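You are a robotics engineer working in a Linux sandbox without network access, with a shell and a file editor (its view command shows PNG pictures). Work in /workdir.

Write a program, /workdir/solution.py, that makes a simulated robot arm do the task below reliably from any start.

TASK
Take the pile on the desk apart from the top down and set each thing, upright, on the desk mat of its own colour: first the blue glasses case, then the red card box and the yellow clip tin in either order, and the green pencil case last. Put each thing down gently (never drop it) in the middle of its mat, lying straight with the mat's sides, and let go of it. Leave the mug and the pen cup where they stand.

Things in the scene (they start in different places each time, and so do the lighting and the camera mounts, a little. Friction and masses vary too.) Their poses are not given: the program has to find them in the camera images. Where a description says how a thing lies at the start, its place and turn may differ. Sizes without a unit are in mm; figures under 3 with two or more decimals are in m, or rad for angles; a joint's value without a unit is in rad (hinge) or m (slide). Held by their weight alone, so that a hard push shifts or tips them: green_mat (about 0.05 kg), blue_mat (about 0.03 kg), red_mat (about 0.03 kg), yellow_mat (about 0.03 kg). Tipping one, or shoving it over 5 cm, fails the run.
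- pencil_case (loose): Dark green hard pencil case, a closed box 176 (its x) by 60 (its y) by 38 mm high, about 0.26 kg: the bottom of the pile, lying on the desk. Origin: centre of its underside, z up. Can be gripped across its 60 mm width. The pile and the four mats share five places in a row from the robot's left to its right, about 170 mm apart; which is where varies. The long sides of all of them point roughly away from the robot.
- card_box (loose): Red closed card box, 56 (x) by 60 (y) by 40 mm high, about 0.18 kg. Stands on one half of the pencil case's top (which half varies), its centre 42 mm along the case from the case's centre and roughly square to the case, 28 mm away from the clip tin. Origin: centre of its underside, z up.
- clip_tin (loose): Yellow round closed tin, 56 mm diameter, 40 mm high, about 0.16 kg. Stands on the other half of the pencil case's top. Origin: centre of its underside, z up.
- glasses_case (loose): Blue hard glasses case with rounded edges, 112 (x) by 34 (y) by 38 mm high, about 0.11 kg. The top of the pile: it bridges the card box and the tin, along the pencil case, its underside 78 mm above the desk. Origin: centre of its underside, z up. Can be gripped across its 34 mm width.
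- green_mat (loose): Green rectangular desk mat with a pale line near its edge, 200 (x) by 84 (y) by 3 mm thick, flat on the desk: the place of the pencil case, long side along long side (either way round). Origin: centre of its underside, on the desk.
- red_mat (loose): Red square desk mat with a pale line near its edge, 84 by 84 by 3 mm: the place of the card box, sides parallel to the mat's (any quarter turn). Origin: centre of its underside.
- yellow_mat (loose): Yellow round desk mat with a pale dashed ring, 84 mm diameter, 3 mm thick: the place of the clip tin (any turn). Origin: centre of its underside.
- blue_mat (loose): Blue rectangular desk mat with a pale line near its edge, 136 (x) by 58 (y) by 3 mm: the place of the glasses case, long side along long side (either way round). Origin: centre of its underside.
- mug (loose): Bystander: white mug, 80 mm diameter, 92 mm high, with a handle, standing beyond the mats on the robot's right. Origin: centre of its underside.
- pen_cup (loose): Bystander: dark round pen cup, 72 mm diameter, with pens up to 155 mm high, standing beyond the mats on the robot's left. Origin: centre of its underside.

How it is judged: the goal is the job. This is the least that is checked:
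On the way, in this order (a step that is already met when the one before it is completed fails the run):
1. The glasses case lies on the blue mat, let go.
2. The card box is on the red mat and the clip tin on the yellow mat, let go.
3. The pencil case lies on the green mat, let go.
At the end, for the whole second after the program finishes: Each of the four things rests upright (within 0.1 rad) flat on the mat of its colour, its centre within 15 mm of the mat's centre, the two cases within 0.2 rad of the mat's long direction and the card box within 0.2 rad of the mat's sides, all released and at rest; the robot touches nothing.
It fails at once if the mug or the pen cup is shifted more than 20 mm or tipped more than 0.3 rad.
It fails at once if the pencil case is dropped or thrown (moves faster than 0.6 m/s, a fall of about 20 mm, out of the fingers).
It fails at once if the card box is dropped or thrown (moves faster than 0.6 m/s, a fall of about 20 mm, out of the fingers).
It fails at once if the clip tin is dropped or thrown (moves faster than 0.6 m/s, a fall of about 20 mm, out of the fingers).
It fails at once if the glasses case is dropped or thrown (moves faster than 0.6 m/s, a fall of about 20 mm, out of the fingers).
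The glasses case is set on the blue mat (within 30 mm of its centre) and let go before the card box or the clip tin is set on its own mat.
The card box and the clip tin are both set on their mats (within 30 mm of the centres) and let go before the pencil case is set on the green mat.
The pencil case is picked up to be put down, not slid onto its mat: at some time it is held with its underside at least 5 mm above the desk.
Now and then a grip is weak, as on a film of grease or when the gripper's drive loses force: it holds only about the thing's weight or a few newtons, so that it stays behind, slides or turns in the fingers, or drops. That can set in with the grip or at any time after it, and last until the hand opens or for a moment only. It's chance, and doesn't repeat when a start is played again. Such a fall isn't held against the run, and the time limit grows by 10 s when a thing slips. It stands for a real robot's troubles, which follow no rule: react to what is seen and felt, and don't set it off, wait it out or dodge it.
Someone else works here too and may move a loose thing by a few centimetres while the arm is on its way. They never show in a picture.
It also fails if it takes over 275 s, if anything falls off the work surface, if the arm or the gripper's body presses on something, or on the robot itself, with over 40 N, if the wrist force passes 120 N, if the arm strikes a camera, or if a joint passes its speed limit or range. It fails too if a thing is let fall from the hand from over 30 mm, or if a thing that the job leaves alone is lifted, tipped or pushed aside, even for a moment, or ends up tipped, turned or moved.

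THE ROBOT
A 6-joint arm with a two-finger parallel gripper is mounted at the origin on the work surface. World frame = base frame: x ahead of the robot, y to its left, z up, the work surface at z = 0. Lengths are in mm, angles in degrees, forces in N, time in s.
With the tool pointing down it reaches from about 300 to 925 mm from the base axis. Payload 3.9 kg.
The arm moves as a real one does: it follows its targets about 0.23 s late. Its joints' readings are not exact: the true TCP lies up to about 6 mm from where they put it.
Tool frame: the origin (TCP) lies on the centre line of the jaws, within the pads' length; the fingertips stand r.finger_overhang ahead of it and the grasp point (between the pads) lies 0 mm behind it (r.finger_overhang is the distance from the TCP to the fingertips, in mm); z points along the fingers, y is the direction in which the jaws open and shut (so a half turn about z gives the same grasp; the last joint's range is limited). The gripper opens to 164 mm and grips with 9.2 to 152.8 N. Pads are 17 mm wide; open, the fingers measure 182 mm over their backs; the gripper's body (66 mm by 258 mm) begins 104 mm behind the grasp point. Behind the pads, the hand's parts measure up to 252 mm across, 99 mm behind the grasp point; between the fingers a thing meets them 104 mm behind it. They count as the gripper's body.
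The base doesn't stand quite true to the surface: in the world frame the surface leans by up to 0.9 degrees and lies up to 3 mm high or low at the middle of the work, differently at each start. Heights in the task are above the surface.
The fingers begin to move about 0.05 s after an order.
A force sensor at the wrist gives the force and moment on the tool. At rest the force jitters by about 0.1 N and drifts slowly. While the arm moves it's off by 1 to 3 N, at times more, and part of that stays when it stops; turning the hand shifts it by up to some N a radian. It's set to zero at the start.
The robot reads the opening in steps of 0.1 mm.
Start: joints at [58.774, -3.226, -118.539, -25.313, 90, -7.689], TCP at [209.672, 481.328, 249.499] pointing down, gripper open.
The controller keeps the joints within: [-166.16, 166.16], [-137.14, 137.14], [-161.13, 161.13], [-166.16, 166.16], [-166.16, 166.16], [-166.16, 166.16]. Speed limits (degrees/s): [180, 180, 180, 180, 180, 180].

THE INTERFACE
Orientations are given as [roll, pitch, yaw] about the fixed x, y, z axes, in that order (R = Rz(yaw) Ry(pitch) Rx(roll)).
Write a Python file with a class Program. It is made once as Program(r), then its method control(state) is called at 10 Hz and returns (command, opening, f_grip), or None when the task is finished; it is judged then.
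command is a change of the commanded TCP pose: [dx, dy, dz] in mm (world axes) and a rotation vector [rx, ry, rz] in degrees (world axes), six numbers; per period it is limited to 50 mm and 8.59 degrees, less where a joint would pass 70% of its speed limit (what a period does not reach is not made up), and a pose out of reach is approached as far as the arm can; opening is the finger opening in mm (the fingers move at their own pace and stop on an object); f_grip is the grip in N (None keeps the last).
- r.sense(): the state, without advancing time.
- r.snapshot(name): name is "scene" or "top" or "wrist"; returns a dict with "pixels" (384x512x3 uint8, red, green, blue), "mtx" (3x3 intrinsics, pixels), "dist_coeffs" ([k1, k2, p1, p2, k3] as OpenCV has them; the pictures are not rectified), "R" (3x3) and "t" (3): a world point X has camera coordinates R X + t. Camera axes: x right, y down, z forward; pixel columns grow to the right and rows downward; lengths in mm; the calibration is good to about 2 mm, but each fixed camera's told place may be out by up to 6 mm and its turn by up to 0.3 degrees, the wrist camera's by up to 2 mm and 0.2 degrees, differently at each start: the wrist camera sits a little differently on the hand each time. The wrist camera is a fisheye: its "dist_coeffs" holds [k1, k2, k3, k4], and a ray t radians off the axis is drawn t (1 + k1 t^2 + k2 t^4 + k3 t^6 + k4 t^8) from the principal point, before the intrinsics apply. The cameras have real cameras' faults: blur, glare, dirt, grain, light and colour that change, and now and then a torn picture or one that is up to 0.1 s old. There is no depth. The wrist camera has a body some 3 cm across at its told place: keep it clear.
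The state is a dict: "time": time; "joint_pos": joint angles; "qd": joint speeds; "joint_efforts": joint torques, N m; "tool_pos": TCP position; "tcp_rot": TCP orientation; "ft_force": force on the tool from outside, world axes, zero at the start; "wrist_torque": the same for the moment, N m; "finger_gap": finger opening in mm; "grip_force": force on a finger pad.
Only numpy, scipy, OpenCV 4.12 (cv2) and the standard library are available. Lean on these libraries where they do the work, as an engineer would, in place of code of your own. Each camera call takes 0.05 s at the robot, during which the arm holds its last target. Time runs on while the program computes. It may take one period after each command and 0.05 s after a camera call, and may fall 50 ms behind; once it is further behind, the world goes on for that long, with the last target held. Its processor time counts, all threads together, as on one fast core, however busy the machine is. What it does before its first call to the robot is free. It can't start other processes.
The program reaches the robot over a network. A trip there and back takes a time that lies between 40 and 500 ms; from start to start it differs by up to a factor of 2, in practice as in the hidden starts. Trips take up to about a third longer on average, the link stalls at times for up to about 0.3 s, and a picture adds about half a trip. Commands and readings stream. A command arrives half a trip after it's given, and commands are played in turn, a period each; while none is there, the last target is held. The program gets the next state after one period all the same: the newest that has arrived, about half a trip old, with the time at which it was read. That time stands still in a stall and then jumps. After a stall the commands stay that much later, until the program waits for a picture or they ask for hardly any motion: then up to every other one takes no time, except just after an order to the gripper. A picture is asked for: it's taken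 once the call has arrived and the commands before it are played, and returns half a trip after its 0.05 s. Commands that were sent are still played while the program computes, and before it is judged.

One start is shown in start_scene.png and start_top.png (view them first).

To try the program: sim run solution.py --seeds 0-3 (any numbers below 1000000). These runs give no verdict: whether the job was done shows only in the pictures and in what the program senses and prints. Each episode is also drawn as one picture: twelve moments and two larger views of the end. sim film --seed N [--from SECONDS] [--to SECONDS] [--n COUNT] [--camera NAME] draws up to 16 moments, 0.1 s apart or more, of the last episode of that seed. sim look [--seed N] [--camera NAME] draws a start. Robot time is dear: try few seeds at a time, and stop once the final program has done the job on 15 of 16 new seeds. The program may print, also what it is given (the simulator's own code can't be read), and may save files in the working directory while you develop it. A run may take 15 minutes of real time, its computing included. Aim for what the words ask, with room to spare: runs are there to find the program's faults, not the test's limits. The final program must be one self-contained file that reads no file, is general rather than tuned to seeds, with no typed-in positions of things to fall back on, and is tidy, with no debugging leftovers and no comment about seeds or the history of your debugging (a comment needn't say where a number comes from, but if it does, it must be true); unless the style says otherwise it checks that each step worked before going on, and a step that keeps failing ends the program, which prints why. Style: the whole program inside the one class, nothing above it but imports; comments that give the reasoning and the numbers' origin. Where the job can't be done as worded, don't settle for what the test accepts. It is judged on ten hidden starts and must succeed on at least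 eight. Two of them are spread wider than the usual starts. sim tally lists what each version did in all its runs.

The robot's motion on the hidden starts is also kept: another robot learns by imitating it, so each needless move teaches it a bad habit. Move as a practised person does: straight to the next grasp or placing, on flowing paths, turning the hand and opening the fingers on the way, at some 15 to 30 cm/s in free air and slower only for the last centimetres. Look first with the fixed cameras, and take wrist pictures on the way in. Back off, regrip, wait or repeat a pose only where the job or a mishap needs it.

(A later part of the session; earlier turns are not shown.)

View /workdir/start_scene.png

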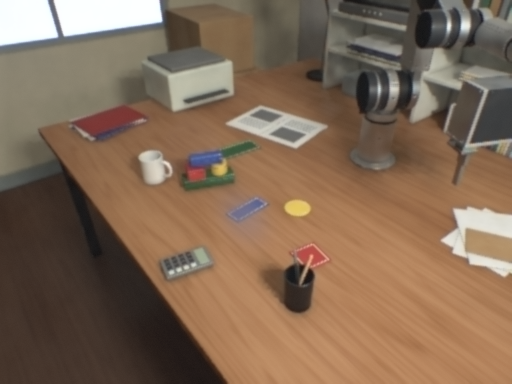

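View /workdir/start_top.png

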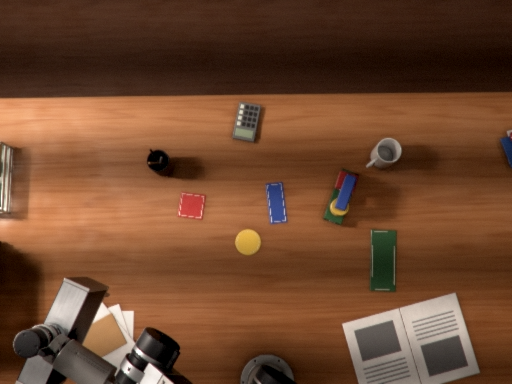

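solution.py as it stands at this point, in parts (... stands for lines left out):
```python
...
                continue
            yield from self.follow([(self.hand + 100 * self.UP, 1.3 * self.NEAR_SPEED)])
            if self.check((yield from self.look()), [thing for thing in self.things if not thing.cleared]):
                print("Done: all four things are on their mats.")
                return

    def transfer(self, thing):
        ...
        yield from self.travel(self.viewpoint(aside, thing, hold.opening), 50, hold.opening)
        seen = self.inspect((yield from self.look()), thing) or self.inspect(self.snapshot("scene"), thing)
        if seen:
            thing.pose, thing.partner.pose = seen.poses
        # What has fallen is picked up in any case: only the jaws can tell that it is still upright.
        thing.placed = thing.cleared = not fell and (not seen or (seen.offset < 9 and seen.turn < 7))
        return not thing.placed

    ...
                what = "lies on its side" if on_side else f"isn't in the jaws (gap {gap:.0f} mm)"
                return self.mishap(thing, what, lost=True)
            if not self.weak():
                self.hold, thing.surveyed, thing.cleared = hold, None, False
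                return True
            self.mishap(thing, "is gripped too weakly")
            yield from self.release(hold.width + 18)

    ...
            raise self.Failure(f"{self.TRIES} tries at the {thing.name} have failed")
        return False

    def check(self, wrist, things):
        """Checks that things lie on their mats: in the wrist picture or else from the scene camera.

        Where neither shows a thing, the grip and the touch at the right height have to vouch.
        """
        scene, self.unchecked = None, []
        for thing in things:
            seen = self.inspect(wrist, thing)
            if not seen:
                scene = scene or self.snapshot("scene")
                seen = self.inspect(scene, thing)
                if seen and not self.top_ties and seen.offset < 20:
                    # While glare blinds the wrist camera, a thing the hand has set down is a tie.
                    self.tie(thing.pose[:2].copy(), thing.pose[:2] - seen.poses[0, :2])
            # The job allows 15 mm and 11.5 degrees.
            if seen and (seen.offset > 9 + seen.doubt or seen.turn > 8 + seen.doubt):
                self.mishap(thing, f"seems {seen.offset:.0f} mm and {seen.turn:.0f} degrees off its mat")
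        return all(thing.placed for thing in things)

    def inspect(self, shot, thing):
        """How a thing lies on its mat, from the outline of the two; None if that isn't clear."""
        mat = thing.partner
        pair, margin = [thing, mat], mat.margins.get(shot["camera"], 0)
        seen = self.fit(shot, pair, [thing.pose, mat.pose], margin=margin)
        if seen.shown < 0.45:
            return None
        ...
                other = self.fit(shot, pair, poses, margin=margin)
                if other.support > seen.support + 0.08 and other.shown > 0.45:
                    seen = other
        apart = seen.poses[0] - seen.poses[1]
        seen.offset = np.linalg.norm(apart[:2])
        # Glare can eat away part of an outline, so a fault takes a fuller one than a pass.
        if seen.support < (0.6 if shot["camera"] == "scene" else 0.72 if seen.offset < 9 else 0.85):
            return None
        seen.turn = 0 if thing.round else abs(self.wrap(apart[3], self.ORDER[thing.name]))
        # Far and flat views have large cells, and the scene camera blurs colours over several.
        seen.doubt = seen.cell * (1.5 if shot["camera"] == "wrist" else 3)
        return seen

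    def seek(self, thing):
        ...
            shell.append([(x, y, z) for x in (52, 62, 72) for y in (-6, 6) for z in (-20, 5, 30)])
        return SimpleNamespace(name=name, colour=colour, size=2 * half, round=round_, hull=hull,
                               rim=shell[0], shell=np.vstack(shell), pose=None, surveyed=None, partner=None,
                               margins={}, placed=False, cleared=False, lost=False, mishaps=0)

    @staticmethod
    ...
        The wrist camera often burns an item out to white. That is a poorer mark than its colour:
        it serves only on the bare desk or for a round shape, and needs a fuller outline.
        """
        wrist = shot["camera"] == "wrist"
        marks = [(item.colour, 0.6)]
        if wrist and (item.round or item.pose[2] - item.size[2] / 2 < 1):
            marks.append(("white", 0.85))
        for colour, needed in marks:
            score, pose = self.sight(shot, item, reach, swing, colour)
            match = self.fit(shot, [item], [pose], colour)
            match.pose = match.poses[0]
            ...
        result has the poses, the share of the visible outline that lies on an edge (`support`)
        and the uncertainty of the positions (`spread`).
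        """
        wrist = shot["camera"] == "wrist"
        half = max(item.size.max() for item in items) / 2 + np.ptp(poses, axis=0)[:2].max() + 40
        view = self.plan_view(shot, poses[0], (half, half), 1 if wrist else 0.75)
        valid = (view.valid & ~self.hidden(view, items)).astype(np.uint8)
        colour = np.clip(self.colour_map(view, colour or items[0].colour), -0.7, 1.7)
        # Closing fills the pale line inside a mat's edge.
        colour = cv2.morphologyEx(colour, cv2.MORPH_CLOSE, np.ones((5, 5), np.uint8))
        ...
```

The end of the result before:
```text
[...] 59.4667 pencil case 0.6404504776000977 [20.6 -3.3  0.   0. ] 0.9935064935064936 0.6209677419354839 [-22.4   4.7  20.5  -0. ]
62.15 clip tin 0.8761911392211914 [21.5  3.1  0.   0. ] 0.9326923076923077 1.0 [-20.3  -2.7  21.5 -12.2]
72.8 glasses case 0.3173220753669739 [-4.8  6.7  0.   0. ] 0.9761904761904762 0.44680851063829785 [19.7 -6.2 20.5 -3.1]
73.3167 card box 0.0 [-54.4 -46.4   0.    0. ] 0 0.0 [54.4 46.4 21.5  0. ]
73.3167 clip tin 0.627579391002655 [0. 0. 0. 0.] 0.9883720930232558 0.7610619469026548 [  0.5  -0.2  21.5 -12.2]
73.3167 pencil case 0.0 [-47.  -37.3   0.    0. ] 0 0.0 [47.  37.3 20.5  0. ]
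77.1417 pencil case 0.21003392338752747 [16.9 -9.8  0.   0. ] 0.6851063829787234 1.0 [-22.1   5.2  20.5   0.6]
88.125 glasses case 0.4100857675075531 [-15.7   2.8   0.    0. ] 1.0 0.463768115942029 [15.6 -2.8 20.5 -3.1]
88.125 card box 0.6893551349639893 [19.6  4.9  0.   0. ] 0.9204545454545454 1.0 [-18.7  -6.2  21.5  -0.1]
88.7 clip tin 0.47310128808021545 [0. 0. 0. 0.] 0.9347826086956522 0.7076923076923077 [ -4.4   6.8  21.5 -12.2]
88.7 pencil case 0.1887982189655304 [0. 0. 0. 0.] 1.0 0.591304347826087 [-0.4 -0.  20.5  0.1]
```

```bash
cd /workdir; python3 - <<'E'
from ed import *
s=open('solution.py').read()
s=method(s,'check','''
    def check(self, wrist, things):
        """Checks that things lie on their mats: in the wrist picture or else from the scene camera.

        Where neither shows a thing, the grip and the touch have to vouch for it.
        """
        scene, self.unchecked = None, []
        for thing in things:
            seen = self.inspect(wrist, thing)
            # Glare can eat away part of an outline, so a fault in a patchy one needs a second view.
            suspect = seen is not None and seen.astray and seen.support < 0.85
            if seen is None or suspect:
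                scene = scene or self.snapshot("scene")
                seen = self.inspect(scene, thing)
                if seen and not self.top_ties and seen.offset < 20:
                    # While glare blinds the wrist camera, a thing the hand has set down is a tie.
                    self.tie(thing.pose[:2].copy(), thing.pose[:2] - seen.poses[0, :2])
            if seen is None:
                continue
            thing.result = f"{seen.offset:.0f} mm and {seen.turn:.0f} degrees off its mat"
            if seen.astray or (suspect and seen.offset > 11):
                self.mishap(thing, "seems to lie " + thing.result)
        return all(thing.placed for thing in things)
''')
s=rep(s,'''        apart = seen.poses[0] - seen.poses[1]
        seen.offset = np.linalg.norm(apart[:2])
        # Glare can eat away part of an outline, so a fault takes a fuller one than a pass.
        if seen.support < (0.6 if shot["camera"] == "scene" else 0.72 if seen.offset < 9 else 0.85):
            return None
''','''        wrist = shot["camera"] == "wrist"
        if seen.support < (0.72 if wrist else 0.6):
            return None
        apart = seen.poses[0] - seen.poses[1]
        seen.offset = np.linalg.norm(apart[:2])
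''')
s=rep(s,'''        # Far and flat views have large cells, and the scene camera blurs colours over several.
        seen.doubt = seen.cell * (1.5 if shot["camera"] == "wrist" else 3)
''','''        # The job allows 15 mm and 11.5 degrees. The view's own doubt grows with its cells' size, and
        # the scene camera smears colours over more of them.
        doubt = seen.cell * (1.5 if wrist else 2.3)
        seen.astray = seen.offset > 9 + doubt or seen.turn > 8 + doubt
''')
s=rep(s,'''                print("Done: all four things are on their mats.")
''','''                print("Done.", "; ".join(f"{thing.name}: {thing.result}" for thing in self.things))
''')
s=rep(s,"                self.hold, thing.surveyed, thing.cleared = hold, None, False\n","                self.hold, thing.surveyed, thing.cleared = hold, None, False\n                thing.result = \"set down by touch, not seen since\"\n")
s=rep(s,"lost=False, mishaps=0","lost=False, mishaps=0, result=None")
s=rep(s,"            thing.pose, thing.partner.pose = seen.poses\n","            thing.pose, thing.partner.pose = seen.poses\n            thing.result = seen.words\n")
s=rep(s,'''            thing.result = f"{seen.offset:.0f} mm and {seen.turn:.0f} degrees off its mat"
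''','''            thing.result = seen.words
''')
s=rep(s,"seen.turn > 8 + doubt\n","seen.turn > 8 + doubt\n        seen.words = f\"{seen.offset:.0f} mm and {seen.turn:.0f} degrees off the middle of its mat\"\n")
open('solution.py','w').write(s)
w=open('wrap.txt').read().replace("'off %.0f/%.0f t%.0f'%(m.offset,9+m.doubt,m.turn)","'off %.0f t%.0f'%(m.offset,m.turn)"); open('wrap.txt','w').write(w)
E
cat solution.py | sed -n 1,480p
```

```bash
cd /workdir; sed -n '481,$p' solution.py
```

```text
from itertools import product
from types import SimpleNamespace

import cv2
import numpy as np
from scipy.ndimage import map_coordinates
from scipy.optimize import least_squares
from scipy.spatial.transform import Rotation


class Program:
    """Takes the pile apart from the top down and sets each thing on the mat of its colour.

    The fixed cameras give the layout. On the way in to each grasp and each placing, one wrist
    picture gives the target relative to the hand, which removes the errors of the fixed cameras
    and of the arm and catches what somebody has moved. Things are set down by touch.

    Units are mm, degrees, N and s. An item's pose is (x, y, centre height above the desk, yaw).
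    A hand pose is (x, y, z, yaw, pitch), pitch being a lean about the jaws' axis.
    """

    class Failure(Exception):
        """A step that can't be made to work."""

    # name: colour, size, round, edge radius. Sizes are the task's; the edge radius and the pen
    # cup's height are judged from pictures.
    SHAPES = {
        "glasses case": ("blue", (112, 34, 38), False, 6),
        "card box": ("red", (56, 60, 40), False, 0),
        "clip tin": ("yellow", (56, 56, 40), True, 0),
        "pencil case": ("green", (176, 60, 38), False, 0),
        "blue mat": ("blue", (136, 58, 3), False, 0),
        "red mat": ("red", (84, 84, 3), False, 0),
        "yellow mat": ("yellow", (84, 84, 3), True, 0),
        "green mat": ("green", (200, 84, 3), False, 0),
        "mug": ("white", (80, 80, 92), True, 0),
        "pen cup": ("dark", (72, 72, 95), True, 0),
    }
    # The order of the job, each thing with the turn after which it lies the same on its mat.
    # The tin may lie any way, so its figure is only the planner's step.
    ORDER = {"glasses case": 180, "card box": 90, "clip tin": 15, "pencil case": 180}

    CAMERA = (71, -21, -221)  # the wrist camera in the tool frame, as its calibration has it

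    PERIOD = 0.1
    UP = np.array([0, 0, 1.0, 0, 0])
    FREE_SPEED = 260
    NEAR_SPEED = 130
    JOINT_SPEED = 80  # the controller cuts commands short from 126 degrees/s
    # The answer to a touch comes about 0.7 s late and the arm is about 10 N/mm stiff (both
    # measured), so touching down at 4 mm/s presses with some 30 N at most.
    TOUCH_SPEED = 4
    # Empty jaws that shut over a fallen thing must be stopped before they press on it with 120 N.
    SINK_SPEED = 16
    TOUCH_FORCE = 5   # above the 1 to 3 N by which the sensor is off in motion
    BUMP_FORCE = 18
    GRIP = 22         # over eight times the weight of the heaviest thing
    # The TCP grips this far above a thing's centre: the thing hangs stably, the pads lie on it
    # in full, and the fingertips stay 16 mm above what it stands on.
    GRIP_RISE = 8
    TRIES = 5

    def __init__(self, r):
        cv2.setNumThreads(1)  # the time of all threads counts, so more of them gain nothing
        self.r = r
        self.items = {name: self.make_item(name, *shape) for name, shape in self.SHAPES.items()}
        self.things = [self.items[name] for name in self.ORDER]
        self.mats = [self.items[thing.colour + " mat"] for thing in self.things]
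        self.bystanders = [self.items["mug"], self.items["pen cup"]]
        for thing, mat in zip(self.things, self.mats):
            thing.partner, mat.partner = mat, thing
        # The desk as the arm's readings have it: height at the middle of the work and two slopes.
        # The spreads follow from the task's 3 mm, 0.9 degrees and the arm's own error.
        self.desk = np.zeros(3)
        self.desk_cov = np.diag([3.5, 0.01, 0.01]) ** 2
        self.top_ties = []    # (place, arm's frame less the top camera's)
        self.scene_ties = []  # (place, top camera's frame less the scene camera's)
        self.state = self.hand = self.stride = self.target = self.opening = None
        self.grip = self.GRIP
        self.hold = None     # how the thing in the hand is held
        self.unchecked = []  # what has been set down and not looked at since
        self.script = self.run()

    def control(self, state):
        self.state = state
        try:
            return next(self.script, None)
        except self.Failure as why:
            print(f"Giving up: {why}.")
            return None

    # ---------------------------------------------------------------- the job

    def run(self):
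        self.hand = np.r_[self.state["tool_pos"], self.state["tcp_rot"][2], 0]
        self.target = self.hand[:3], self.orientation(self.hand)
        self.opening = self.state["finger_gap"]
        self.survey()
        while True:
            thing = next((thing for thing in self.things if not thing.placed), None)
            if thing is not None:
                yield from self.transfer(thing)
                continue
            yield from self.follow([(self.hand + 100 * self.UP, 1.3 * self.NEAR_SPEED)])
            if self.check((yield from self.look()), [thing for thing in self.things if not thing.cleared]):
                print("Done.", "; ".join(f"{thing.name}: {thing.result}" for thing in self.things))
                return

    def transfer(self, thing):
        """One try at bringing a thing to its mat. After a mishap the caller comes back to it."""
        fell = thing.lost
        if fell:
            yield from self.seek(thing)
        if np.linalg.norm(thing.pose[:2] - thing.partner.pose[:2]) < 40:
            found = yield from self.revisit(thing, fell)
        else:
            found = fell or (yield from self.approach(thing))
        if found:
            hold = self.choose_grasp(thing)
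            if (yield from self.reach_around(hold)):
                yield from self.deliver(hold)

    def approach(self, thing):
        """Goes up to a thing and looks at it; the same picture checks the placing before it."""
        hold = self.choose_grasp(thing)
        yield from self.travel(self.viewpoint(hold.grasp, thing, hold.opening), 50, hold.opening)
        shot = yield from self.look()
        if not self.check(shot, self.unchecked):
            return False
        return self.locate(shot, thing) or self.mishap(thing, "isn't where it was", lost=True)

    def revisit(self, thing, fell):
        """Takes a close look at a thing that is on its mat but in doubt. True if it needs moving.

        From straight above it hardly shows against the mat, so the look is a slanting one.
        """
        hold = self.choose_grasp(thing)
        side = np.sign((self.hand - hold.grasp)[:3] @ self.yawed(hold.grasp[3])[:, 1]) or 1
        aside = hold.grasp + np.r_[self.yawed(hold.grasp[3]) @ [-130, 130 * side, 0], 0, 0]
        aside[:2] *= max(1, 370 / np.linalg.norm(aside[:2]))
        yield from self.travel(self.viewpoint(aside, thing, hold.opening), 50, hold.opening)
        seen = self.inspect((yield from self.look()), thing) or self.inspect(self.snapshot("scene"), thing)
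        if seen:
            thing.pose, thing.partner.pose = seen.poses
            thing.result = seen.words
        # What has fallen is picked up in any case: only the jaws can tell that it is still upright.
        thing.placed = thing.cleared = not fell and (not seen or (seen.offset < 9 and seen.turn < 7))
        return not thing.placed

    def reach_around(self, hold):
        """Brings the open jaws down around the thing. False if they meet something."""
        self.opening = hold.opening
        rest = self.state["ft_force"][2]
        legs = self.route(hold.grasp + 40 * self.UP, 0, 1.3 * self.NEAR_SPEED)
        legs.append((hold.grasp, self.NEAR_SPEED))

        def bumped():
            return self.state["ft_force"][2] - rest > self.BUMP_FORCE

        if not (yield from self.follow(legs, bumped)):
            yield from self.pause(1)  # the arm lags its targets more than the fingers do
        if bumped():
            yield from self.flinch()
            return self.mishap(hold.thing, "wasn't reached: the fingers met something")
        return True

    def clasp(self, hold):
        """Shuts the jaws, anew if their grip is weak. True if they hold the thing."""
        thing = hold.thing
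        self.grip = self.GRIP + abs(hold.slide)  # 1 N more for each mm off centre, against turning
        while True:
            self.opening, opened, stalled = 0, False, 0
            for _ in range(30):  # shutting, the link and a stall take less than 3 s together
                last = self.state
                yield from self.pause(1)
                gap = self.state["finger_gap"]
                opened = opened or gap > hold.width + 10  # readings are late: they may show the last grip
                if opened and gap < hold.width + 8:
                    stalled += self.state["time"] > last["time"] and abs(gap - last["finger_gap"]) < 0.5
                    if not self.weak() or stalled == 2:
                        break
            on_side = abs(gap - thing.size[2]) < 1
            if on_side or abs(gap - hold.width) > 8:
                yield from self.release(max(gap + 15, hold.opening))
                what = "lies on its side" if on_side else f"isn't in the jaws (gap {gap:.0f} mm)"
                return self.mishap(thing, what, lost=True)
            if not self.weak():
                self.hold, thing.surveyed, thing.cleared = hold, None, False
                thing.result = "set down by touch, not seen since"
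                return True
            self.mishap(thing, "is gripped too weakly")
            yield from self.release(hold.width + 18)

    def deliver(self, hold):
        """Picks the thing up, looks at its mat on the way in and sets it down there."""
        thing, mat = hold.thing, hold.thing.partner

        def trouble():  # up to 20 mm the pads are still on the thing, and the lift can be taken back
            return self.empty() or (self.weak() and self.hand[2] < hold.grasp[2] + 20
                                    and np.linalg.norm(self.hand[:2] - hold.grasp[:2]) < 2)

        while True:
            if not (yield from self.clasp(hold)):
                return
            goal = self.choose_placing(hold, self.hand[3]).goal
            # The first 50 mm go straight up, so that a thing that stays behind isn't dragged along.
            legs = self.route(self.viewpoint(goal, mat, hold.width), 50, self.FREE_SPEED)
            if not (yield from self.follow(legs, trouble)):
                break
            if self.empty():
                self.slipped()
                yield from self.brake()
                return
            self.mishap(thing, "is being let go by a weakening grip")
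            yield from self.follow([(hold.grasp, self.NEAR_SPEED)])
            yield from self.release(hold.width + 18)
        shot = yield from self.look()
        if not self.empty() and not self.locate(shot, mat):
            print(f"The {mat.name} doesn't show now; going by where it was last seen.")
        placing = self.choose_placing(hold, self.hand[3])
        if self.empty():
            self.slipped()
        elif placing.room > 3:
            thing.placed = yield from self.set_down(placing.goal, mat.size[2])
            self.unchecked = [thing] if thing.placed else []
        else:
            self.mishap(thing, "is put back, as this grip leaves the hand no room at its mat")
            yield from self.set_down(hold.grasp, thing.pose[2] - thing.size[2] / 2)

    def set_down(self, goal, level):
        """Lowers the held thing until it touches what lies `level` above the desk, and lets go.

        False if it slips out on the way down.
        """
        hold = self.hold
        # Only the desk's slope between the grasp and here makes the height of the touch unsure.
        row = self.desk_row(goal) - self.desk_row(hold.grasp)
        spread = np.sqrt(row @ self.desk_cov @ row + 1.5 ** 2)
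        rest = self.state["ft_force"][2]

        def height():
            return self.state["tool_pos"][2] - goal[2]

        def stop():
            limit = self.TOUCH_FORCE if height() < 20 else self.BUMP_FORCE
            return self.empty() or self.state["ft_force"][2] - rest > limit

        # Below 22 mm a slipping thing stays between the pads. In a weak grip they slide down it
        # with hardly any force; the creep is long enough for the fingertips to find the desk then.
        legs = self.route(goal + 26 * self.UP, 0, self.NEAR_SPEED)
        legs += [(goal + min(1 + 1.3 * spread, 12) * self.UP, self.SINK_SPEED),
                 (goal - 35 * self.UP, self.TOUCH_SPEED)]
        if not (yield from self.follow(legs, stop)):
            raise self.Failure(f"no touch is felt under the {hold.thing.name}")
        if self.empty():
            self.slipped()
            yield from self.flinch()
            return False
        error = height()
        if abs(error) < 3 * spread:  # any more, and the thing has slid in the fingers
            self.learn_desk(row, error + row @ self.desk, 1.5)
        # The pressure is taken off first, or the arm would spring as the jaws open.
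        yield self.step(goal + (error - 0.2) * self.UP)
        yield from self.pause(1)
        hold.thing.pose = self.held_pose(self.hand)
        hold.thing.pose[2] = level + hold.thing.size[2] / 2
        yield from self.release(hold.width + 18)
        return True

    def release(self, opening):
        self.opening, self.hold = opening, None
        yield from self.pause(2)

    def weak(self):
        return self.state["grip_force"] < 0.6 * self.grip

    def empty(self):
        """Whether the jaws have shut on nothing where they held a thing."""
        return self.hold is not None and self.state["finger_gap"] < self.hold.width - 8

    def slipped(self):
        """Notes that the held thing is gone; it lies about where the hand last had it."""
        hold = self.hold
        hold.thing.pose[[0, 1, 3]] = self.held_pose(hold.last)[[0, 1, 3]]
        self.hold, self.opening = None, hold.opening
        self.mishap(hold.thing, "slipped out of the fingers", lost=True)

    def mishap(self, thing, what, lost=False):
        print(f"{self.state['time']:.1f} s: the {thing.name} {what}.")
        thing.lost, thing.placed = lost, False
        thing.mishaps += 1
        if thing.mishaps >= self.TRIES:
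            raise self.Failure(f"{self.TRIES} tries at the {thing.name} have failed")
        return False

    def check(self, wrist, things):
        """Checks that things lie on their mats: in the wrist picture or else from the scene camera.

        Where neither shows a thing, the grip and the touch have to vouch for it.
        """
        scene, self.unchecked = None, []
        for thing in things:
            seen = self.inspect(wrist, thing)
            # Glare can eat away part of an outline, so a fault in a patchy one needs a second view.
            suspect = seen is not None and seen.astray and seen.support < 0.85
            if seen is None or suspect:
                scene = scene or self.snapshot("scene")
                seen = self.inspect(scene, thing)
                if seen and not self.top_ties and seen.offset < 20:
                    # While glare blinds the wrist camera, a thing the hand has set down is a tie.
                    self.tie(thing.pose[:2].copy(), thing.pose[:2] - seen.poses[0, :2])
            if seen is None:
                continue
            thing.result = seen.words
            if seen.astray or (suspect and seen.offset > 11):
                self.mishap(thing, "seems to lie " + thing.result)
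        return all(thing.placed for thing in things)

    def inspect(self, shot, thing):
        """How a thing lies on its mat, from the outline of the two; None if that isn't clear."""
        mat = thing.partner
        pair, margin = [thing, mat], mat.margins.get(shot["camera"], 0)
        seen = self.fit(shot, pair, [thing.pose, mat.pose], margin=margin)
        if seen.shown < 0.45:
            return None
        if seen.support < 0.9:
            # The mat may have moved, or the thing, or both. A thing can hide against its mat, so it
            # is taken to be where the hand left it unless the outline is clearly better otherwise.
            moved_thing, moved_mat = (self.sight(shot, item, 45, 0)[1] for item in pair)
            carried = thing.pose + (moved_mat - mat.pose)
            for poses in ([thing.pose, moved_mat], [moved_thing, mat.pose], [carried, moved_mat]):
                other = self.fit(shot, pair, poses, margin=margin)
                if other.support > seen.support + 0.08 and other.shown > 0.45:
                    seen = other
        wrist = shot["camera"] == "wrist"
        if seen.support < (0.72 if wrist else 0.6):
            return None
        apart = seen.poses[0] - seen.poses[1]
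        seen.offset = np.linalg.norm(apart[:2])
        seen.turn = 0 if thing.round else abs(self.wrap(apart[3], self.ORDER[thing.name]))
        # The job allows 15 mm and 11.5 degrees. The view's own doubt grows with its cells' size, and
        # the scene camera smears colours over more of them.
        doubt = seen.cell * (1.5 if wrist else 2.3)
        seen.astray = seen.offset > 9 + doubt or seen.turn > 8 + doubt
        seen.words = f"{seen.offset:.0f} mm and {seen.turn:.0f} degrees off the middle of its mat"
        return seen

    def seek(self, thing):
        """Finds a lost thing from a little higher up; failing that, with the hand out of the way."""
        for back, height, reach in ((70, 190, 150), (190, 280, 400)):
            radius = np.linalg.norm(thing.pose[:2])
            place = thing.pose[:2] * max(radius - back, 340) / radius
            yield from self.travel(np.r_[place, height, np.clip(self.hand[3], -30, 30), 0], 30, self.opening)
            wrist = yield from self.look()
            for camera in ("wrist", "top", "scene"):
                shot = wrist if camera == "wrist" else self.snapshot(camera)
                if self.find_anew(shot, thing, reach):
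                    thing.lost = False
                    return
        raise self.Failure(f"the {thing.name} can't be found")

    def find_anew(self, shot, thing, reach):
        """Finds a thing at any yaw and height. True if it shows clearly."""
        guess = thing.pose.copy()
        self.settle(thing)
        for reach, swing in ((reach, 90), (50, 14)):
            thing.pose = self.sight(shot, thing, reach, swing)[1]
            self.settle(thing)
        if shot["camera"] == "wrist":
            # It may have just missed an edge or just caught one. The levels of the desk and of the
            # pile are some 40 mm apart, a tenth of the range, which the outline's size tells.
            eye, found = -shot["R"].T @ shot["t"], thing.pose
            heights = [found[2], *(np.array([0, 38, 78]) + thing.size[2] / 2)]
            poses = [np.r_[eye + (found[:3] - eye) * (eye[2] - z) / (eye[2] - found[2]), found[3]]
                     for z in heights]
            supports = np.array([self.fit(shot, [thing], [pose], margin=0).support for pose in poses])
            thing.pose = poses[np.argmax(supports + [0.2, 0, 0, 0])]
        if self.measure(shot, thing, 15, 7):
            return True
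        thing.pose = guess
        return False

    def settle(self, thing):
        """Gives a thing the height of what it rests on: under its centre, or under both its ends."""
        spots = self.in_world(np.outer([0, -0.38, 0.38], [thing.size[0], 0, 0]), thing.pose)
        levels = np.zeros(3)
        for other in self.things + self.mats:
            if other is not thing:
                local = (spots - other.pose[:3]) @ self.yawed(other.pose[3])
                over = np.all(np.abs(local[:, :2]) < other.size[:2] / 2, axis=1)
                levels = np.maximum(levels, over * (other.pose[2] + other.size[2] / 2))
        thing.pose[2] = max(levels[0], levels[1:].min()) + thing.size[2] / 2

    # ---------------------------------------------------------------- planning

    def choose_grasp(self, thing):
        """The plainest grip that leaves the hand room both here and at the mat.

        The hand's body is 258 mm wide and lower than the pens, so beside the pen cup it has to
        turn, lean away or take a case nearer one end (`slide`).
        """
        step = self.ORDER[thing.name]
        if thing.round:
            thing.pose[3] = self.hand[3]
        slides = [slide for slide in range(-45, 46, 15) if abs(slide) < thing.size[0] / 2 - 20]
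        options = sorted(
            (abs(yaw - self.hand[3]) / 60 + abs(pitch) / 20 + abs(slide) / 20 + (slide / 40) ** 2,
             yaw, pitch, slide)
            for yaw, pitch, slide in product(self.yaws(thing.pose[3], step),
                                             (0, -15, -28, 15, 28, 40), slides))
        best = None
        for cost, yaw, pitch, slide in options:
            if best is not None and cost >= best.cost:
                break
            turn = yaw - thing.pose[3]
            width = thing.size[1 if abs(self.wrap(turn, 180)) < 45 else 0]
            hold = SimpleNamespace(thing=thing, turn=turn, pitch=pitch, slide=slide, width=width)
            hold.grasp = hold.last = self.hand_at(hold, thing.pose, yaw)
            # Wide jaws forgive a wrong position; they are narrowed only to fit between things.
            crowding, hold.opening = min(
                (extra + self.crowding(hold.grasp, width + margin, thing)[0], width + margin)
                for margin, extra in ((56, 0), (36, 0.5), (22, 1.5)))
            hold.cost = cost + crowding
            if best is None or hold.cost < best.cost:
                hold.cost += self.choose_placing(hold, yaw).cost
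                if best is None or hold.cost < best.cost:
                    best = hold
        return best

    def choose_placing(self, hold, yaw_now):
        """The hand pose that lays the thing on its mat with the least turning and crowding."""
        thing, mat = hold.thing, hold.thing.partner
        centre = np.r_[mat.pose[:2], mat.size[2] + thing.size[2] / 2]
        aligned = yaw_now if thing.round else mat.pose[3] + hold.turn
        best = None
        for yaw in sorted(self.yaws(aligned, self.ORDER[thing.name]), key=lambda yaw: abs(yaw - yaw_now)):
            cost = abs(yaw - yaw_now) / 60
            if best is not None and cost >= best.cost:
                break
            goal = self.hand_at(hold, centre, yaw)
            crowding, room = self.crowding(goal, hold.width + 18, thing)
            if best is None or cost + crowding < best.cost:
                best = SimpleNamespace(goal=goal, cost=cost + crowding, room=room)
        return best

    def yaws(self, yaw, step):
        """The yaws yaw + k * step that don't turn the hand back to front."""
        return [yaw for yaw in self.wrap(yaw + np.arange(0, 360, step), 360) if abs(yaw) < 115]

    def hand_at(self, hold, centre, yaw):
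        offset = self.yawed(yaw) @ [hold.slide, 0, self.GRIP_RISE + self.desk_height(centre)]
        return np.r_[centre[:3] + offset, yaw, hold.pitch]

    def held_pose(self, hand):
        offset = self.yawed(hand[3]) @ [self.hold.slide, 0, self.GRIP_RISE + self.desk_height(hand)]
        return np.r_[hand[:3] - offset, hand[3] - self.hold.turn]

    def viewpoint(self, goal, item, opening):
        """The pose on the way in to `goal` from which the wrist camera sees `item` well.

        The hand's body hides all that is behind the jaws and a held thing hides more, so it lies
        a little back from the goal, or beside it. Near ones are preferred: what is moved after
        the picture goes unseen.
        """
        low, sides = (65, (0, -45, 45, -80, 80)) if self.hold else (80, (0,))
        shifts = np.array(list(product((-10, -30, -55, -80, -110), sides, low + np.array([0, 25, 60, 110]))))
        poses = goal + np.c_[shifts @ self.yawed(goal[3]).T, np.zeros((len(shifts), 2))]
        turned = self.orientation(goal).as_matrix()
        eyes = poses[:, :3] + turned @ self.CAMERA
        rays = self.in_world(item.rim, item.pose) - eyes[:, None]
        # The body's edge shows 19 degrees off the tool's axis; 15 leaves room for a moved item.
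        local = rays @ turned
        shown = -local[..., 0] < np.tan(np.radians(15)) * local[..., 2]
        if self.hold:
            held = self.held_pose(goal)
            for side in (-0.5, 0.5):  # where the rays pass the held thing's underside and top
                level = held[:3] + [0, 0, side * self.hold.thing.size[2]] - goal[:3] - turned @ self.CAMERA
                crossing = (rays * level[2] / rays[..., 2:] - level) @ self.yawed(held[3])
                shown &= np.any(np.abs(crossing[..., :2]) > self.hold.thing.size[:2] / 2 + 4, axis=2)
        seen = shown.mean(axis=1)
```

```text
        room = self.distances(poses, opening, np.vstack(self.obstacles()), self.hold).min(axis=1)
        left = np.linalg.norm(shifts, axis=1)
        costs = (np.linalg.norm(poses[:, :3] - self.hand[:3], axis=1) / 2 + left + 3 * np.maximum(left - 112, 0)
                 + 200 * (1 - seen) + 400 * np.maximum(0.55 - seen, 0)
                 + 30 * np.maximum(20 - room, 0) + 100 * np.maximum(-self.leeway(poses), 0))
        return poses[np.argmin(costs)]

    def route(self, goal, rise, speed):
        """The shortest clear way to `goal` as legs (pose, speed).

        It goes `rise` straight up and then straight on, or else higher, or in a bow towards a
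        radius of 380 mm, which leads away from the bystanders and from the arm's inner limit.
        """
        opening = self.hold.width if self.hold else self.opening
        groups = self.obstacles()
        points, starts = np.vstack(groups), np.cumsum([0] + [len(group) for group in groups[:-1]])

        def room(poses):
            distances = self.distances(poses, opening, points, self.hold).min(axis=0)
            return np.minimum.reduceat(distances, starts)

        start = self.hand + rise * self.UP
        wanted = np.minimum(room([start, goal]), 22) - 2  # the ends are as tight as they are
        least = min(self.leeway([start, goal]).min(), 0) - 0.5
        ways = []
        for level, bow in product([-np.inf, *range(80, 300, 20)], (0, 50, 110)):
            first, last = (pose + max(level - pose[2], 0) * self.UP for pose in (start, goal))
            middle = (first + last) / 2
            radius = np.linalg.norm(middle[:2])
            middle[:2] *= max(radius - bow, min(radius + bow, 380)) / radius
            way = np.array([start, first, middle, last, goal])
            if level == -np.inf or level > min(start[2], goal[2]):
                ways.append((np.linalg.norm(np.diff(way[:, :3], axis=0), axis=1).sum() + bow / 3, way))
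        best, best_slack = None, -np.inf
        for _, way in sorted(ways, key=lambda entry: entry[0]):
            poses = [np.linspace(a, b, 2 + int(np.abs(b - a).max() / 18)) for a, b in zip(way, way[1:])]
            poses = np.vstack(poses)
            slack = min((room(poses) - wanted).min(), 3 * (self.leeway(poses).min() - least))
            if slack > best_slack:
                best, best_slack = way, slack
            if slack >= 0:
                break
        return list(zip(best, (self.NEAR_SPEED, self.NEAR_SPEED, speed, speed, self.NEAR_SPEED)))

    def crowding(self, pose, opening, skip):
        """A cost for the hand's nearness to things and the arm's to its limits, and the least room.

        The bystanders get 30 mm, which as a rule still does if a mat is moved towards them.
        """
        groups = self.obstacles(skip)
        far, near = (self.distances([pose], opening, np.vstack(part), None).min()
                     for part in (groups[:2], groups[2:]))
        strain = max(-self.leeway([pose])[0], 0)
        cost = max(30 - far, 0) / 5 + max(12 - far, 0) + max(12 - near, 0) / 3 + max(5 - near, 0)
        return cost + 3 * strain, min(far, near)

    def obstacles(self, skip=None):
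        """Points on the bystanders (the first two groups) and on the things that aren't held."""
        skip = self.hold.thing if self.hold else skip
        return [self.in_world(item.shell, item.pose) + [0, 0, self.desk_height(item.pose)]
                for item in self.bystanders + self.things if item is not skip]

    def joints(self, poses):
        """The joint angles at hand poses, in the start's posture, and the height of joint 4.

        The lengths are fitted to the robot's own joint and TCP readings. Joints 2 to 4 are parallel.
        """
        shoulder, upper, lower, wrist, offset, tool = 273.5, 423.0, 355.6, 222.65, 70.2, 294.3
        poses = np.asarray(poses)
        x, y, z = np.moveaxis(self.orientation(poses).as_matrix(), 2, 0)
        centre = poses[:, :3] - tool * z
        radius = np.maximum(np.hypot(centre[:, 0], centre[:, 1]), offset)
        q1 = np.arctan2(centre[:, 1], centre[:, 0]) - np.arcsin(offset / radius)
        across = np.c_[-np.sin(q1), np.cos(q1), 0 * q1]
        link = np.cross(z, across)
        link /= np.linalg.norm(link, axis=1, keepdims=True)
        ahead = np.cross(across, [0, 0, 1])
        fourth = centre - wrist * link
        out, up = np.sum(fourth * ahead, axis=1), fourth[:, 2] - shoulder
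        q3 = -np.arccos(np.clip((out ** 2 + up ** 2 - upper ** 2 - lower ** 2) / (2 * upper * lower), -1, 1))
        q2 = np.arctan2(out, up) + np.arctan2(lower * np.sin(q3), upper + lower * np.cos(q3))
        q4 = np.arctan2(np.sum(link * ahead, axis=1), link[:, 2]) - q2 + q3
        q5 = np.arccos(-np.sum(z * across, axis=1))
        q6 = -np.arctan2(np.sum(link * y, axis=1), np.sum(link * x, axis=1))
        return np.degrees(np.c_[q1, q2, q3, q4, q5, q6]), fourth[:, 2]

    def leeway(self, poses):
        """Degrees to spare at each pose; below 0 the arm is too near a limit or stretched out.

        Joint 4 sinks as the hand leans back. Its housing stays above the pile (3 mm a degree).
        """
        angles, height = self.joints(poses)
        spare = np.array([160, 130, 157, 145, 150, 155]) - np.abs(angles)
        radius = np.linalg.norm(np.asarray(poses)[:, :2], axis=1)
        return np.c_[spare, -18 - angles[:, 2], (height - 165) / 3, (radius - 310) / 3].min(axis=1)

    def hand_boxes(self, opening):
        """Centres and half sizes in the tool frame: two fingers, the body, the wrist camera."""
        tip, side = self.r.finger_overhang, opening / 2 + 5
        return np.array([[(0, side, (tip - 99) / 2), (10, 5, (tip + 99) / 2)],
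                         [(0, -side, (tip - 99) / 2), (10, 5, (tip + 99) / 2)],
                         [(0, 0, -180), (33, 129, 81)],
                         [self.CAMERA, (20, 20, 20)]])

    def distances(self, poses, opening, points, hold):
        """Signed distance of each point from the hand, with what it holds, at each pose."""
        poses = np.asarray(poses)
        offsets = points - poses[:, None, :3]

        def from_box(local, half):
            x, y, z = np.moveaxis(np.abs(local) - half, 2, 0)
            outside = np.sqrt(sum(np.maximum(v, 0) ** 2 for v in (x, y, z)))
            return outside + np.minimum(np.maximum(np.maximum(x, y), z), 0)

        local = offsets @ self.orientation(poses).as_matrix()
        result = [from_box(local - centre, half) for centre, half in self.hand_boxes(opening)]
        if hold is not None:
            local = offsets @ Rotation.from_euler("z", poses[:, 3:4], degrees=True).as_matrix()
            local = (local + [hold.slide, 0, self.GRIP_RISE]) @ self.yawed(-hold.turn)
            result.append(from_box(local, hold.thing.size / 2))
        return np.min(result, axis=0)

    # ---------------------------------------------------------------- motion

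    def travel(self, goal, rise, opening):
        """Moves the empty hand through free air and sets the jaws on the way, where there is room."""
        path = self.path(self.route(goal, rise if self.hand[2] < 150 else 0, self.FREE_SPEED))
        room = self.distances(path, opening, np.vstack(self.obstacles()), None).min(axis=1)
        # The arm follows three periods later than the fingers do.
        switch = min(max(np.flatnonzero(room < 12), default=0) + 3, len(path) - 1)
        for index, pose in enumerate(path):
            self.opening = opening if index >= switch else self.opening
            yield self.step(pose)

    def follow(self, legs, stop=lambda: False):
        """Plays legs (pose, speed) as one move. True if `stop` cut it short."""
        for pose in self.path(legs):
            yield self.step(pose)
            if stop():
                return True
        return False

    def path(self, legs):
        """A pose for each period. A Hann window of 0.6 s rounds the legs' corners and ends."""
        poses = np.array([self.hand] + [pose for pose, _ in legs])
        knots = [0]
        for start, (end, speed) in zip(poses, legs):
            swing = 8 * np.abs(np.diff(self.joints(np.linspace(start, end, 9))[0], axis=0)).max()
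            length = np.linalg.norm(end[:3] - start[:3])
            knots.append(knots[-1] + max(length / speed, swing / self.JOINT_SPEED, 1e-6))
        window = np.hanning(7)[1:-1]
        times = np.arange(2 - len(window), knots[-1] / self.PERIOD + len(window)) * self.PERIOD
        return np.transpose([np.convolve(np.interp(times, knots, axis), window / window.sum(), "valid")
                             for axis in poses.T])

    def brake(self):
        for _ in range(3):
            yield self.step(self.hand + 0.5 * self.stride)

    def flinch(self):
        """Takes the target, which has run on ahead of the arm, back up out of a contact."""
        yield self.step(self.hand + np.clip(self.state["tool_pos"][2] + 5 - self.hand[2], 0, 45) * self.UP)

    def pause(self, periods):
        for _ in range(periods):
            yield self.step(self.hand)

    def step(self, pose):
        """The command that takes the target to `pose`."""
        if self.hold is not None and not self.empty():
            self.hold.last = np.r_[self.state["tool_pos"], self.hand[3:]]
        (place, turn), self.target = self.target, (pose[:3], self.orientation(pose))
        self.stride, self.hand = pose - self.hand, np.array(pose)
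        command = np.r_[pose[:3] - place, (self.target[1] * turn.inv()).as_rotvec(degrees=True)]
        return command, float(self.opening), float(self.grip)

    # ---------------------------------------------------------------- geometry

    @staticmethod
    def make_item(name, colour, size, round_, edge):
        """An item with the corners of its hull (for pictures) and a shell of points (for room)."""
        half = np.array(size) / 2
        angles = np.radians(np.arange(0, 360, 15))
        circle = np.c_[np.cos(angles), np.sin(angles)]
        if round_:
            hull = np.vstack([np.c_[circle, np.full(len(circle), side)] for side in (-1, 1)]) * half
            rim = circle * half[:2]
        else:
            bevels = np.vstack([np.eye(3), (1 - np.eye(3)) / np.sqrt(2)])
            hull = np.unique([np.multiply(signs, half - edge + edge * bevel)
                              for signs in product((-1, 1), repeat=3) for bevel in bevels], axis=0)
            corners = np.array([[1, 1], [-1, 1], [-1, -1], [1, -1], [1, 1]]) * half[:2]
            rim = np.vstack([np.linspace(a, b, int(np.linalg.norm(b - a) / 10), endpoint=False)
                             for a, b in zip(corners, corners[1:])])
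        # The pens stand up to 155 mm high and lean out as far as the rim.
        top = 155 - half[2] if name == "pen cup" else half[2]
        levels = np.arange(top, -half[2], -30) if name in ("mug", "pen cup") else [top]
        shell = [np.c_[rim, np.full(len(rim), z)] for z in levels]
        shell.append(np.c_[rim[::2] / 2, np.full(len(rim[::2]), top)])
        if name == "mug":  # the handle, along the mug's x, as judged from pictures
            shell.append([(x, y, z) for x in (52, 62, 72) for y in (-6, 6) for z in (-20, 5, 30)])
        return SimpleNamespace(name=name, colour=colour, size=2 * half, round=round_, hull=hull,
                               rim=shell[0], shell=np.vstack(shell), pose=None, surveyed=None, partner=None,
                               margins={}, placed=False, cleared=False, lost=False, mishaps=0, result=None)

    @staticmethod
    def wrap(angle, period):
        return (angle + period / 2) % period - period / 2

    @staticmethod
    def yawed(yaw):
        c, s = np.cos(np.radians(yaw)), np.sin(np.radians(yaw))
        return np.array([[c, -s, 0], [s, c, 0], [0, 0, 1]])

    @staticmethod
    def orientation(hand):
        angles = np.asarray(hand)[..., 3:]
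        return Rotation.from_euler("ZYX", np.insert(angles, 2, 180, axis=-1), degrees=True)

    def in_world(self, points, pose):
        return points @ self.yawed(pose[3]).T + pose[:3]

    @staticmethod
    def desk_row(place):
        return np.array([1, place[0] - 530, place[1]])  # the work's middle is about 530 ahead

    def desk_height(self, place):
        return self.desk_row(place) @ self.desk

    def learn_desk(self, row, value, spread):
        """Kalman update of the desk's plane with a measurement of row @ desk."""
        gain = self.desk_cov @ row / (row @ self.desk_cov @ row + spread ** 2)
        self.desk = self.desk + gain * (value - row @ self.desk)
        self.desk_cov = self.desk_cov - np.outer(gain, row @ self.desk_cov)

    # ---------------------------------------------------------------- looking

    def look(self):
        """A wrist picture. It may be 0.1 s old, so the lagging arm first gets time to arrive."""
        yield from self.pause(2)
        return self.snapshot("wrist")

    def snapshot(self, camera):
        shot = dict(self.r.snapshot(camera), camera=camera)
        self.state = self.r.sense()
        # The controller doesn't make up what it cuts off a command, so at rest the books are checked.
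        still = np.abs(self.state["qd"]).max() < 3
        if still and np.linalg.norm(self.state["tool_pos"] - self.target[0]) > 4:
            self.target = self.state["tool_pos"], Rotation.from_euler("xyz", self.state["tcp_rot"], degrees=True)
        return shot

    def survey(self):
        """Finds everything from the top and ties the scene camera's frame to the top one's."""
        for _ in range(3):
            if self.read_layout(self.snapshot("top")):
                break
        else:
            raise self.Failure("the top camera doesn't show the pile and the four mats")
        scene = self.snapshot("scene")
        ties = []
        for item in [self.things[0]] + self.mats:
            match = self.match(scene, item, 45, 0)
            if match.good:
                ties.append((item.pose[:2].copy(), item.pose[:2] - match.pose[:2]))
                item.margins["scene"] = match.margin
        self.scene_ties = ties
        for item, side in zip(self.bystanders, (-1, 1)):
            if item.score < 0.45:  # washed out from the top, where a clear view scores 0.5 to 0.8
                from_top, item.pose = item.pose, np.r_[700, 330 * side, item.pose[2:]]
                score, pose = self.sight(scene, item, 200, 0)
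                agreed = np.linalg.norm(pose - from_top) < 25
                item.pose = from_top if agreed or score < item.score else pose
        for item in self.items.values():
            item.surveyed = item.pose[:2].copy()

    def read_layout(self, shot):
        """Searches the whole work area in a top picture. False if something isn't clear in it."""
        view = self.plan_view(shot, np.array([530, 0, 3]), (360, 640), 1.35)
        maps = {item.colour: None for item in self.items.values()}
        maps = {colour: np.clip(self.colour_map(view, colour), 0, 1) for colour in maps}
        taken = np.zeros_like(view.valid)
< truncated lines 282-355 >
...      """Learns the top camera's error at a place and corrects all that only it has seen."""
        self.top_ties.append((place, offset))
        for item in self.items.values():
            if item.surveyed is not None:
                item.pose[:2] = item.surveyed + self.blend(self.top_ties, item.surveyed, 8)

    @staticmethod
    def blend(ties, place, tolerance):
        """The offset between two frames near `place`, from those ties that agree with each other.

        A tie to something that was moved in between stands apart and is left out.
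        """
        if not ties:
            return np.zeros(2)
        places, offsets = (np.array(part) for part in zip(*ties))
        apart = np.linalg.norm(offsets[:, None] - offsets, axis=2)
        typical = np.argmin(np.minimum(apart, tolerance).sum(1) + np.linalg.norm(offsets, axis=1) / 10)
        weights = (apart[typical] < tolerance) / (np.sum((places - place[:2]) ** 2, axis=1) + 60 ** 2)
        return weights @ offsets / weights.sum()

    def match(self, shot, item, reach, swing=14):
        """Looks for an item within `reach` and `swing` of its known pose: coarsely, then finely.

        The wrist camera often burns an item out to white. That is a poorer mark than its colour:
        it serves only on the bare desk or for a round shape, and needs a fuller outline.
        """
        wrist = shot["camera"] == "wrist"
        marks = [(item.colour, 0.6)]
        if wrist and (item.round or item.pose[2] - item.size[2] / 2 < 1):
            marks.append(("white", 0.85))
        for colour, needed in marks:
            score, pose = self.sight(shot, item, reach, swing, colour)
            match = self.fit(shot, [item], [pose], colour)
            match.pose = match.poses[0]
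            if not wrist and np.linalg.norm(match.pose[:2] - item.pose[:2]) < 6:
                needed = 0.4  # it only has to confirm what is known
            match.good = score > 0.1 and match.support > needed and match.spread < (2 if wrist else 5)
            if match.good:
                break
        return match

    def sight(self, shot, item, reach, swing, colour=None):
        """The coarse search around an item's known pose: (score, pose)."""
        half = reach + item.size.max() / 2 + 35
        view = self.plan_view(shot, item.pose, (half, half), 2 if shot["camera"] == "wrist" else 1)
        likeness = np.clip(self.colour_map(view, colour or item.colour), 0, 1)
        return self.search(view, likeness, view.valid & ~self.hidden(view, [item]), item, reach, swing)

    def plan_view(self, shot, centre, half, pixels):
        """The picture as it falls on the level plane through `centre`, in cells `pixels` wide.

        This undoes the lens, so a solid's outline is the convex hull of its projected corners.
        The cells are drawn out along a slanting line of sight, as the pixels are.
        """
        camera, rotation = shot["camera"], shot["R"]
        if camera == "wrist":
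            shift = np.array([0, 0, -self.desk_height(centre)])
        else:
            shift = np.r_[self.blend(self.top_ties, centre, 8), 0]
            if camera == "scene":
                shift[:2] += self.blend(self.scene_ties, centre, 25)
        eye = shift - rotation.T @ shot["t"]
        ray = eye - centre[:3]
        distance = np.linalg.norm(ray)
        scale = pixels * distance / shot["mtx"][0, 0]
        cell = scale * (np.eye(2) + np.outer(ray[:2], ray[:2]) / (ray[2] * (distance + ray[2])))
        count = (2 * np.array(half) / scale).astype(int)
        origin = centre[:2] - cell @ count / 2
        to_camera = np.c_[rotation[:, :2] @ cell, rotation @ (np.r_[origin, centre[2]] - eye)]
        lens = cv2.fisheye if camera == "wrist" else cv2
        u, v = lens.initUndistortRectifyMap(
            shot["mtx"], np.asarray(shot["dist_coeffs"], float), np.eye(3), np.linalg.inv(to_camera),
            count.tolist(), cv2.CV_32FC1)
        # In wrist pictures the hand's body covers all below about row 215, and the sides are dark.
        side, bottom = (30, 213) if camera == "wrist" else (1, 382)
        valid = (u > side) & (u < 511 - side) & (v > 1) & (v < bottom)
        rgb = cv2.remap(shot["pixels"], u, v, cv2.INTER_LINEAR).astype(np.float32)
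        return SimpleNamespace(camera=camera, rgb=cv2.GaussianBlur(rgb, (0, 0), 0.7), valid=valid, eye=eye,
                               origin=origin, height=centre[2], scale=scale, cell=cell,
                               per_mm=np.linalg.inv(cell))

    @staticmethod
    def project(view, points):
        stretch = (view.eye[2] - view.height) / np.maximum(view.eye[2] - points[:, 2:], 10)
        return (view.eye[:2] + (points[:, :2] - view.eye[:2]) * stretch - view.origin) @ view.per_mm

    def outline(self, view, points):
        cells = self.project(view, points)
        return cells[cv2.convexHull(cells.astype(np.float32), returnPoints=False)[:, 0]]

    @staticmethod
    def fill(shape, polygon):
        corners = np.round(polygon * 16).astype(np.int32)
        return cv2.fillConvexPoly(np.zeros(shape, np.uint8), corners, 1, shift=4)

    def silhouette(self, view, points):
        return self.fill(view.valid.shape, self.outline(view, points))

    def hidden(self, view, items):
        """The cells that say nothing about the items: what is in front of them or has their colour."""
        held, item = self.hold and self.hold.thing, items[0]
        hand = self.hand - self.desk_height(self.hand) * self.UP
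        signs = np.array(list(product((-1, 1), repeat=3)))
        solids = [self.orientation(hand).apply(centre + signs * half) + hand[:3] for centre, half
                  in self.hand_boxes(self.state["finger_gap"])[:2 if view.camera == "wrist" else 3]]
        if held:
            solids.append(self.in_world(held.hull, self.held_pose(self.hand)))
        for other in self.items.values():
            if any(other is one for one in [held, *items]) or other.lost:
                continue
            higher = other.pose[2] - item.pose[2]
            nearer = (np.linalg.norm(other.pose[:2] - view.eye[:2])
                      < np.linalg.norm(item.pose[:2] - view.eye[:2]))
            if other is item.partner or higher > 10 or (higher > -10 and nearer and other.size[2] > 10):
                solids.append(self.in_world(other.hull, other.pose))
        mask = np.max([self.silhouette(view, solid) for solid in solids], axis=0)
        return cv2.dilate(mask, np.ones((3, 3), np.uint8)) > 0

    @staticmethod
    def colour_map(view, colour):
        """How much each cell has the colour: below 0 on the desk, 1 and more where it is plain.

        The channels are divided by the brightness, to be rid of shadow and exposure. Red and
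        yellow lie next to the wood's own orange and are measured against it. The ends of the
        ramps are chosen from pictures in many lights.
        """
        r, g, b = cv2.split(view.rgb)
        # Glare lays a white veil over all; it is taken off, judged by the weakest channel.
        floor = np.percentile(np.minimum(r, b)[view.valid][::5], 10) if view.valid.any() else 0
        bright = np.maximum(np.maximum(np.maximum(r, g), b) - np.clip(1.6 * (floor - 110), 0, 190), 30) + 20
        r, g, b = r / bright, g / bright, b / bright
        wood = view.valid & (r >= g) & (g > b)

        def on_wood(values):
            return np.median(values[wood][::5]) if wood.any() else values.mean()

        if colour == "blue":
            value, low, high = np.minimum(b - r, 2 * (b - g)), 0.02, 0.25
        elif colour == "green":
            value, low, high = np.minimum(g - r, g - b + 0.12), -0.03, 0.12
        elif colour == "red":
            value = r - 2 * g + b
            value, low, high = np.minimum(value - on_wood(value), r - np.maximum(g, b)), 0.08, 0.3
        elif colour == "yellow":
            value = 2 * g - r - b  # green has this too, but no red
            value, low, high = np.minimum(value - on_wood(value), 0.4 + 2.2 * (r - g)), 0.04, 0.27
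        elif colour == "dark":
            red = view.rgb[..., 0]  # a bluish flare lifts this channel least
            value, low, high = -red / (on_wood(red) + 1), -0.65, -0.35
        else:
            tint = np.maximum(np.maximum(r, g), b) - np.minimum(np.minimum(r, g), b)
            value = np.minimum(1 - tint / (on_wood(tint) + 0.01), bright / on_wood(bright) - 0.1)
            low, high = 0.25, 0.6
        return ((value - low) / (high - low)).astype(np.float32)

    def search(self, view, colour, valid, item, reach, swing):
        """The pose whose silhouette has the most colour inside and the least just around it."""
        band = max(2, round(9 / view.scale))
        grow = cv2.getStructuringElement(cv2.MORPH_ELLIPSE, (2 * band + 1, 2 * band + 1))
        # A cell's step moves the item a little less than a cell if it is above the view's plane.
        step = view.cell * (view.eye[2] - item.pose[2]) / (view.eye[2] - view.height)
        cells = int(reach / view.scale)
        turns = [0] if item.round else 7 * np.arange(-(swing // 7), swing // 7 + 1)
        layers = [(colour * valid).astype(np.float32), valid.astype(np.float32)]
        best_score, best_pose = -np.inf, item.pose
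        for turn in turns:
            pose = item.pose + [0, 0, 0, turn]
            polygon = self.outline(view, self.in_world(item.hull, pose))
            corner = np.floor(polygon.min(axis=0)).astype(int) - band - 1
            size = np.ceil(polygon.max(axis=0)).astype(int) + band + 2 - corner
            inside = self.fill(size[::-1], polygon - corner)
            low = np.maximum(corner - cells, 0)
            high = np.maximum(corner + size + cells, low + size)
            crops = [layer[low[1]:high[1], low[0]:high[0]] for layer in layers]
            if np.any(np.less(crops[0].shape[::-1], size)):
                continue
            means = []
            for part in (inside, cv2.dilate(inside, grow) - inside):
                kernel = part.astype(np.float32) / np.float32(part.sum())
                total, seen = (cv2.matchTemplate(crop, kernel, cv2.TM_CCORR) for crop in crops)
                means.append(total / np.maximum(seen, 0.2))  # a fifth of it must show to score fully
            _, score, _, cell = cv2.minMaxLoc(means[0] - means[1])
            if score > best_score:
                best_score, best_pose = score, pose + np.r_[step @ (low + cell - corner), 0, 0]
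        return best_score, best_pose

    def fit(self, shot, items, poses, colour=None, margin=None):
        """Fits the common outline of items of one colour to that colour's edges.

        Each has as unknowns x, y, height, yaw and a margin by which blur widens its outline. The
        result has the poses, the share of the visible outline that lies on an edge (`support`)
        and the uncertainty of the positions (`spread`).
        """
        wrist = shot["camera"] == "wrist"
        half = max(item.size.max() for item in items) / 2 + np.ptp(poses, axis=0)[:2].max() + 40
        view = self.plan_view(shot, poses[0], (half, half), 1 if wrist else 0.75)
        valid = (view.valid & ~self.hidden(view, items)).astype(np.uint8)
        colour = np.clip(self.colour_map(view, colour or items[0].colour), -0.7, 1.7)
        # Closing fills the pale line inside a mat's edge.
        colour = cv2.morphologyEx(colour, cv2.MORPH_CLOSE, np.ones((5, 5), np.uint8))
        noise = 0.6 if wrist else 0.8  # cells
        known = margin is not None
        # The scene camera sees a mat too flatly to tell its yaw.
        fixed = [item.round or (view.camera == "scene" and item.size[2] < 10) for item in items]
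        priors = np.ravel([(30, 30, 4 if wrist else 0.1, 0.1 if no_turn else 15, 0.25 if known else 2)
                           for no_turn in fixed])
        change = np.zeros(len(priors))

        def outlines(change):
            """Per item: corners, side lengths, outward normals and margin."""
            for item, pose, part in zip(items, poses, change.reshape(-1, 5)):
                polygon = self.outline(view, self.in_world(item.hull, pose + part[:4]))
                runs = np.roll(polygon, -1, axis=0) - polygon
                lengths = np.linalg.norm(runs, axis=1) + 1e-9
                yield polygon, lengths, runs[:, ::-1] * [1, -1] / lengths[:, None], part[4] + (margin if known else 0)

        def gaps(change, points):
            return np.min([(points @ normals.T - np.sum(polygon * normals, axis=1)).max(axis=1) - extra
                           for polygon, _, normals, extra in outlines(change)], axis=0) / noise

        for span in (4, 2.5):
            spots, outward = [], []
            for polygon, lengths, normals, extra in outlines(change):
                ends = np.r_[0, np.cumsum(lengths)]
                along = np.arange(0.5, ends[-1], 1.5)
                outward.append(normals[np.searchsorted(ends, along, "right") - 1])
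                spots.append(extra * outward[-1] + np.transpose(
                    [np.interp(along, ends, np.r_[axis, axis[0]]) for axis in polygon.T]))
            spots, outward = np.vstack(spots), np.vstack(outward)
            across = np.arange(-span - 1.5, span + 1.6, 0.5)
            probes = (spots[:, None] + across[:, None] * outward[:, None]).transpose(2, 0, 1)[::-1]
            shown = map_coordinates(valid, probes[:, :, 3:-3], order=0).all(axis=1)
            outer = gaps(change, spots) > -0.5
            shown &= outer
            profile = map_coordinates(colour, probes, order=1)
            fall = profile[:, :-6] - profile[:, 6:]  # over three cells, from inside to outside
            rows, peak = np.arange(len(fall)), fall.argmax(axis=1)
            found = shown & (fall[rows, peak] > 0.25) & (profile[rows, peak] > 0.2)
            if found.sum() < 12:
                return SimpleNamespace(poses=np.array(poses), support=0, spread=np.inf, margin=0,
                                       shown=shown.sum() / outer.sum())
            weights = np.maximum(fall - 0.6 * fall[rows, peak][:, None], 0)[found]
            edges = spots[found] + outward[found] * (weights @ across[3:-3] / weights.sum(axis=1))[:, None]
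            # Neighbouring edge points share their errors, so each counts a quarter. The arcsinh
            # keeps stray ones from pulling.
            result = least_squares(lambda x: np.r_[np.arcsinh(gaps(x, edges)) / 2, x / priors], change,
                                   xtol=1e-2, ftol=1e-2, max_nfev=8)
            change = result.x
        variances = np.diag(np.linalg.inv(result.jac.T @ result.jac)).reshape(-1, 5)
        return SimpleNamespace(poses=poses + change.reshape(-1, 5)[:, :4] * [1, 1, 0, 1],
                               support=np.sum(np.abs(gaps(change, edges)) < 2) / shown.sum(),
                               spread=np.sqrt(variances[:, :2].sum()), margin=change[4],
                               shown=shown.sum() / outer.sum(), cell=np.linalg.norm(view.cell, 2))
```

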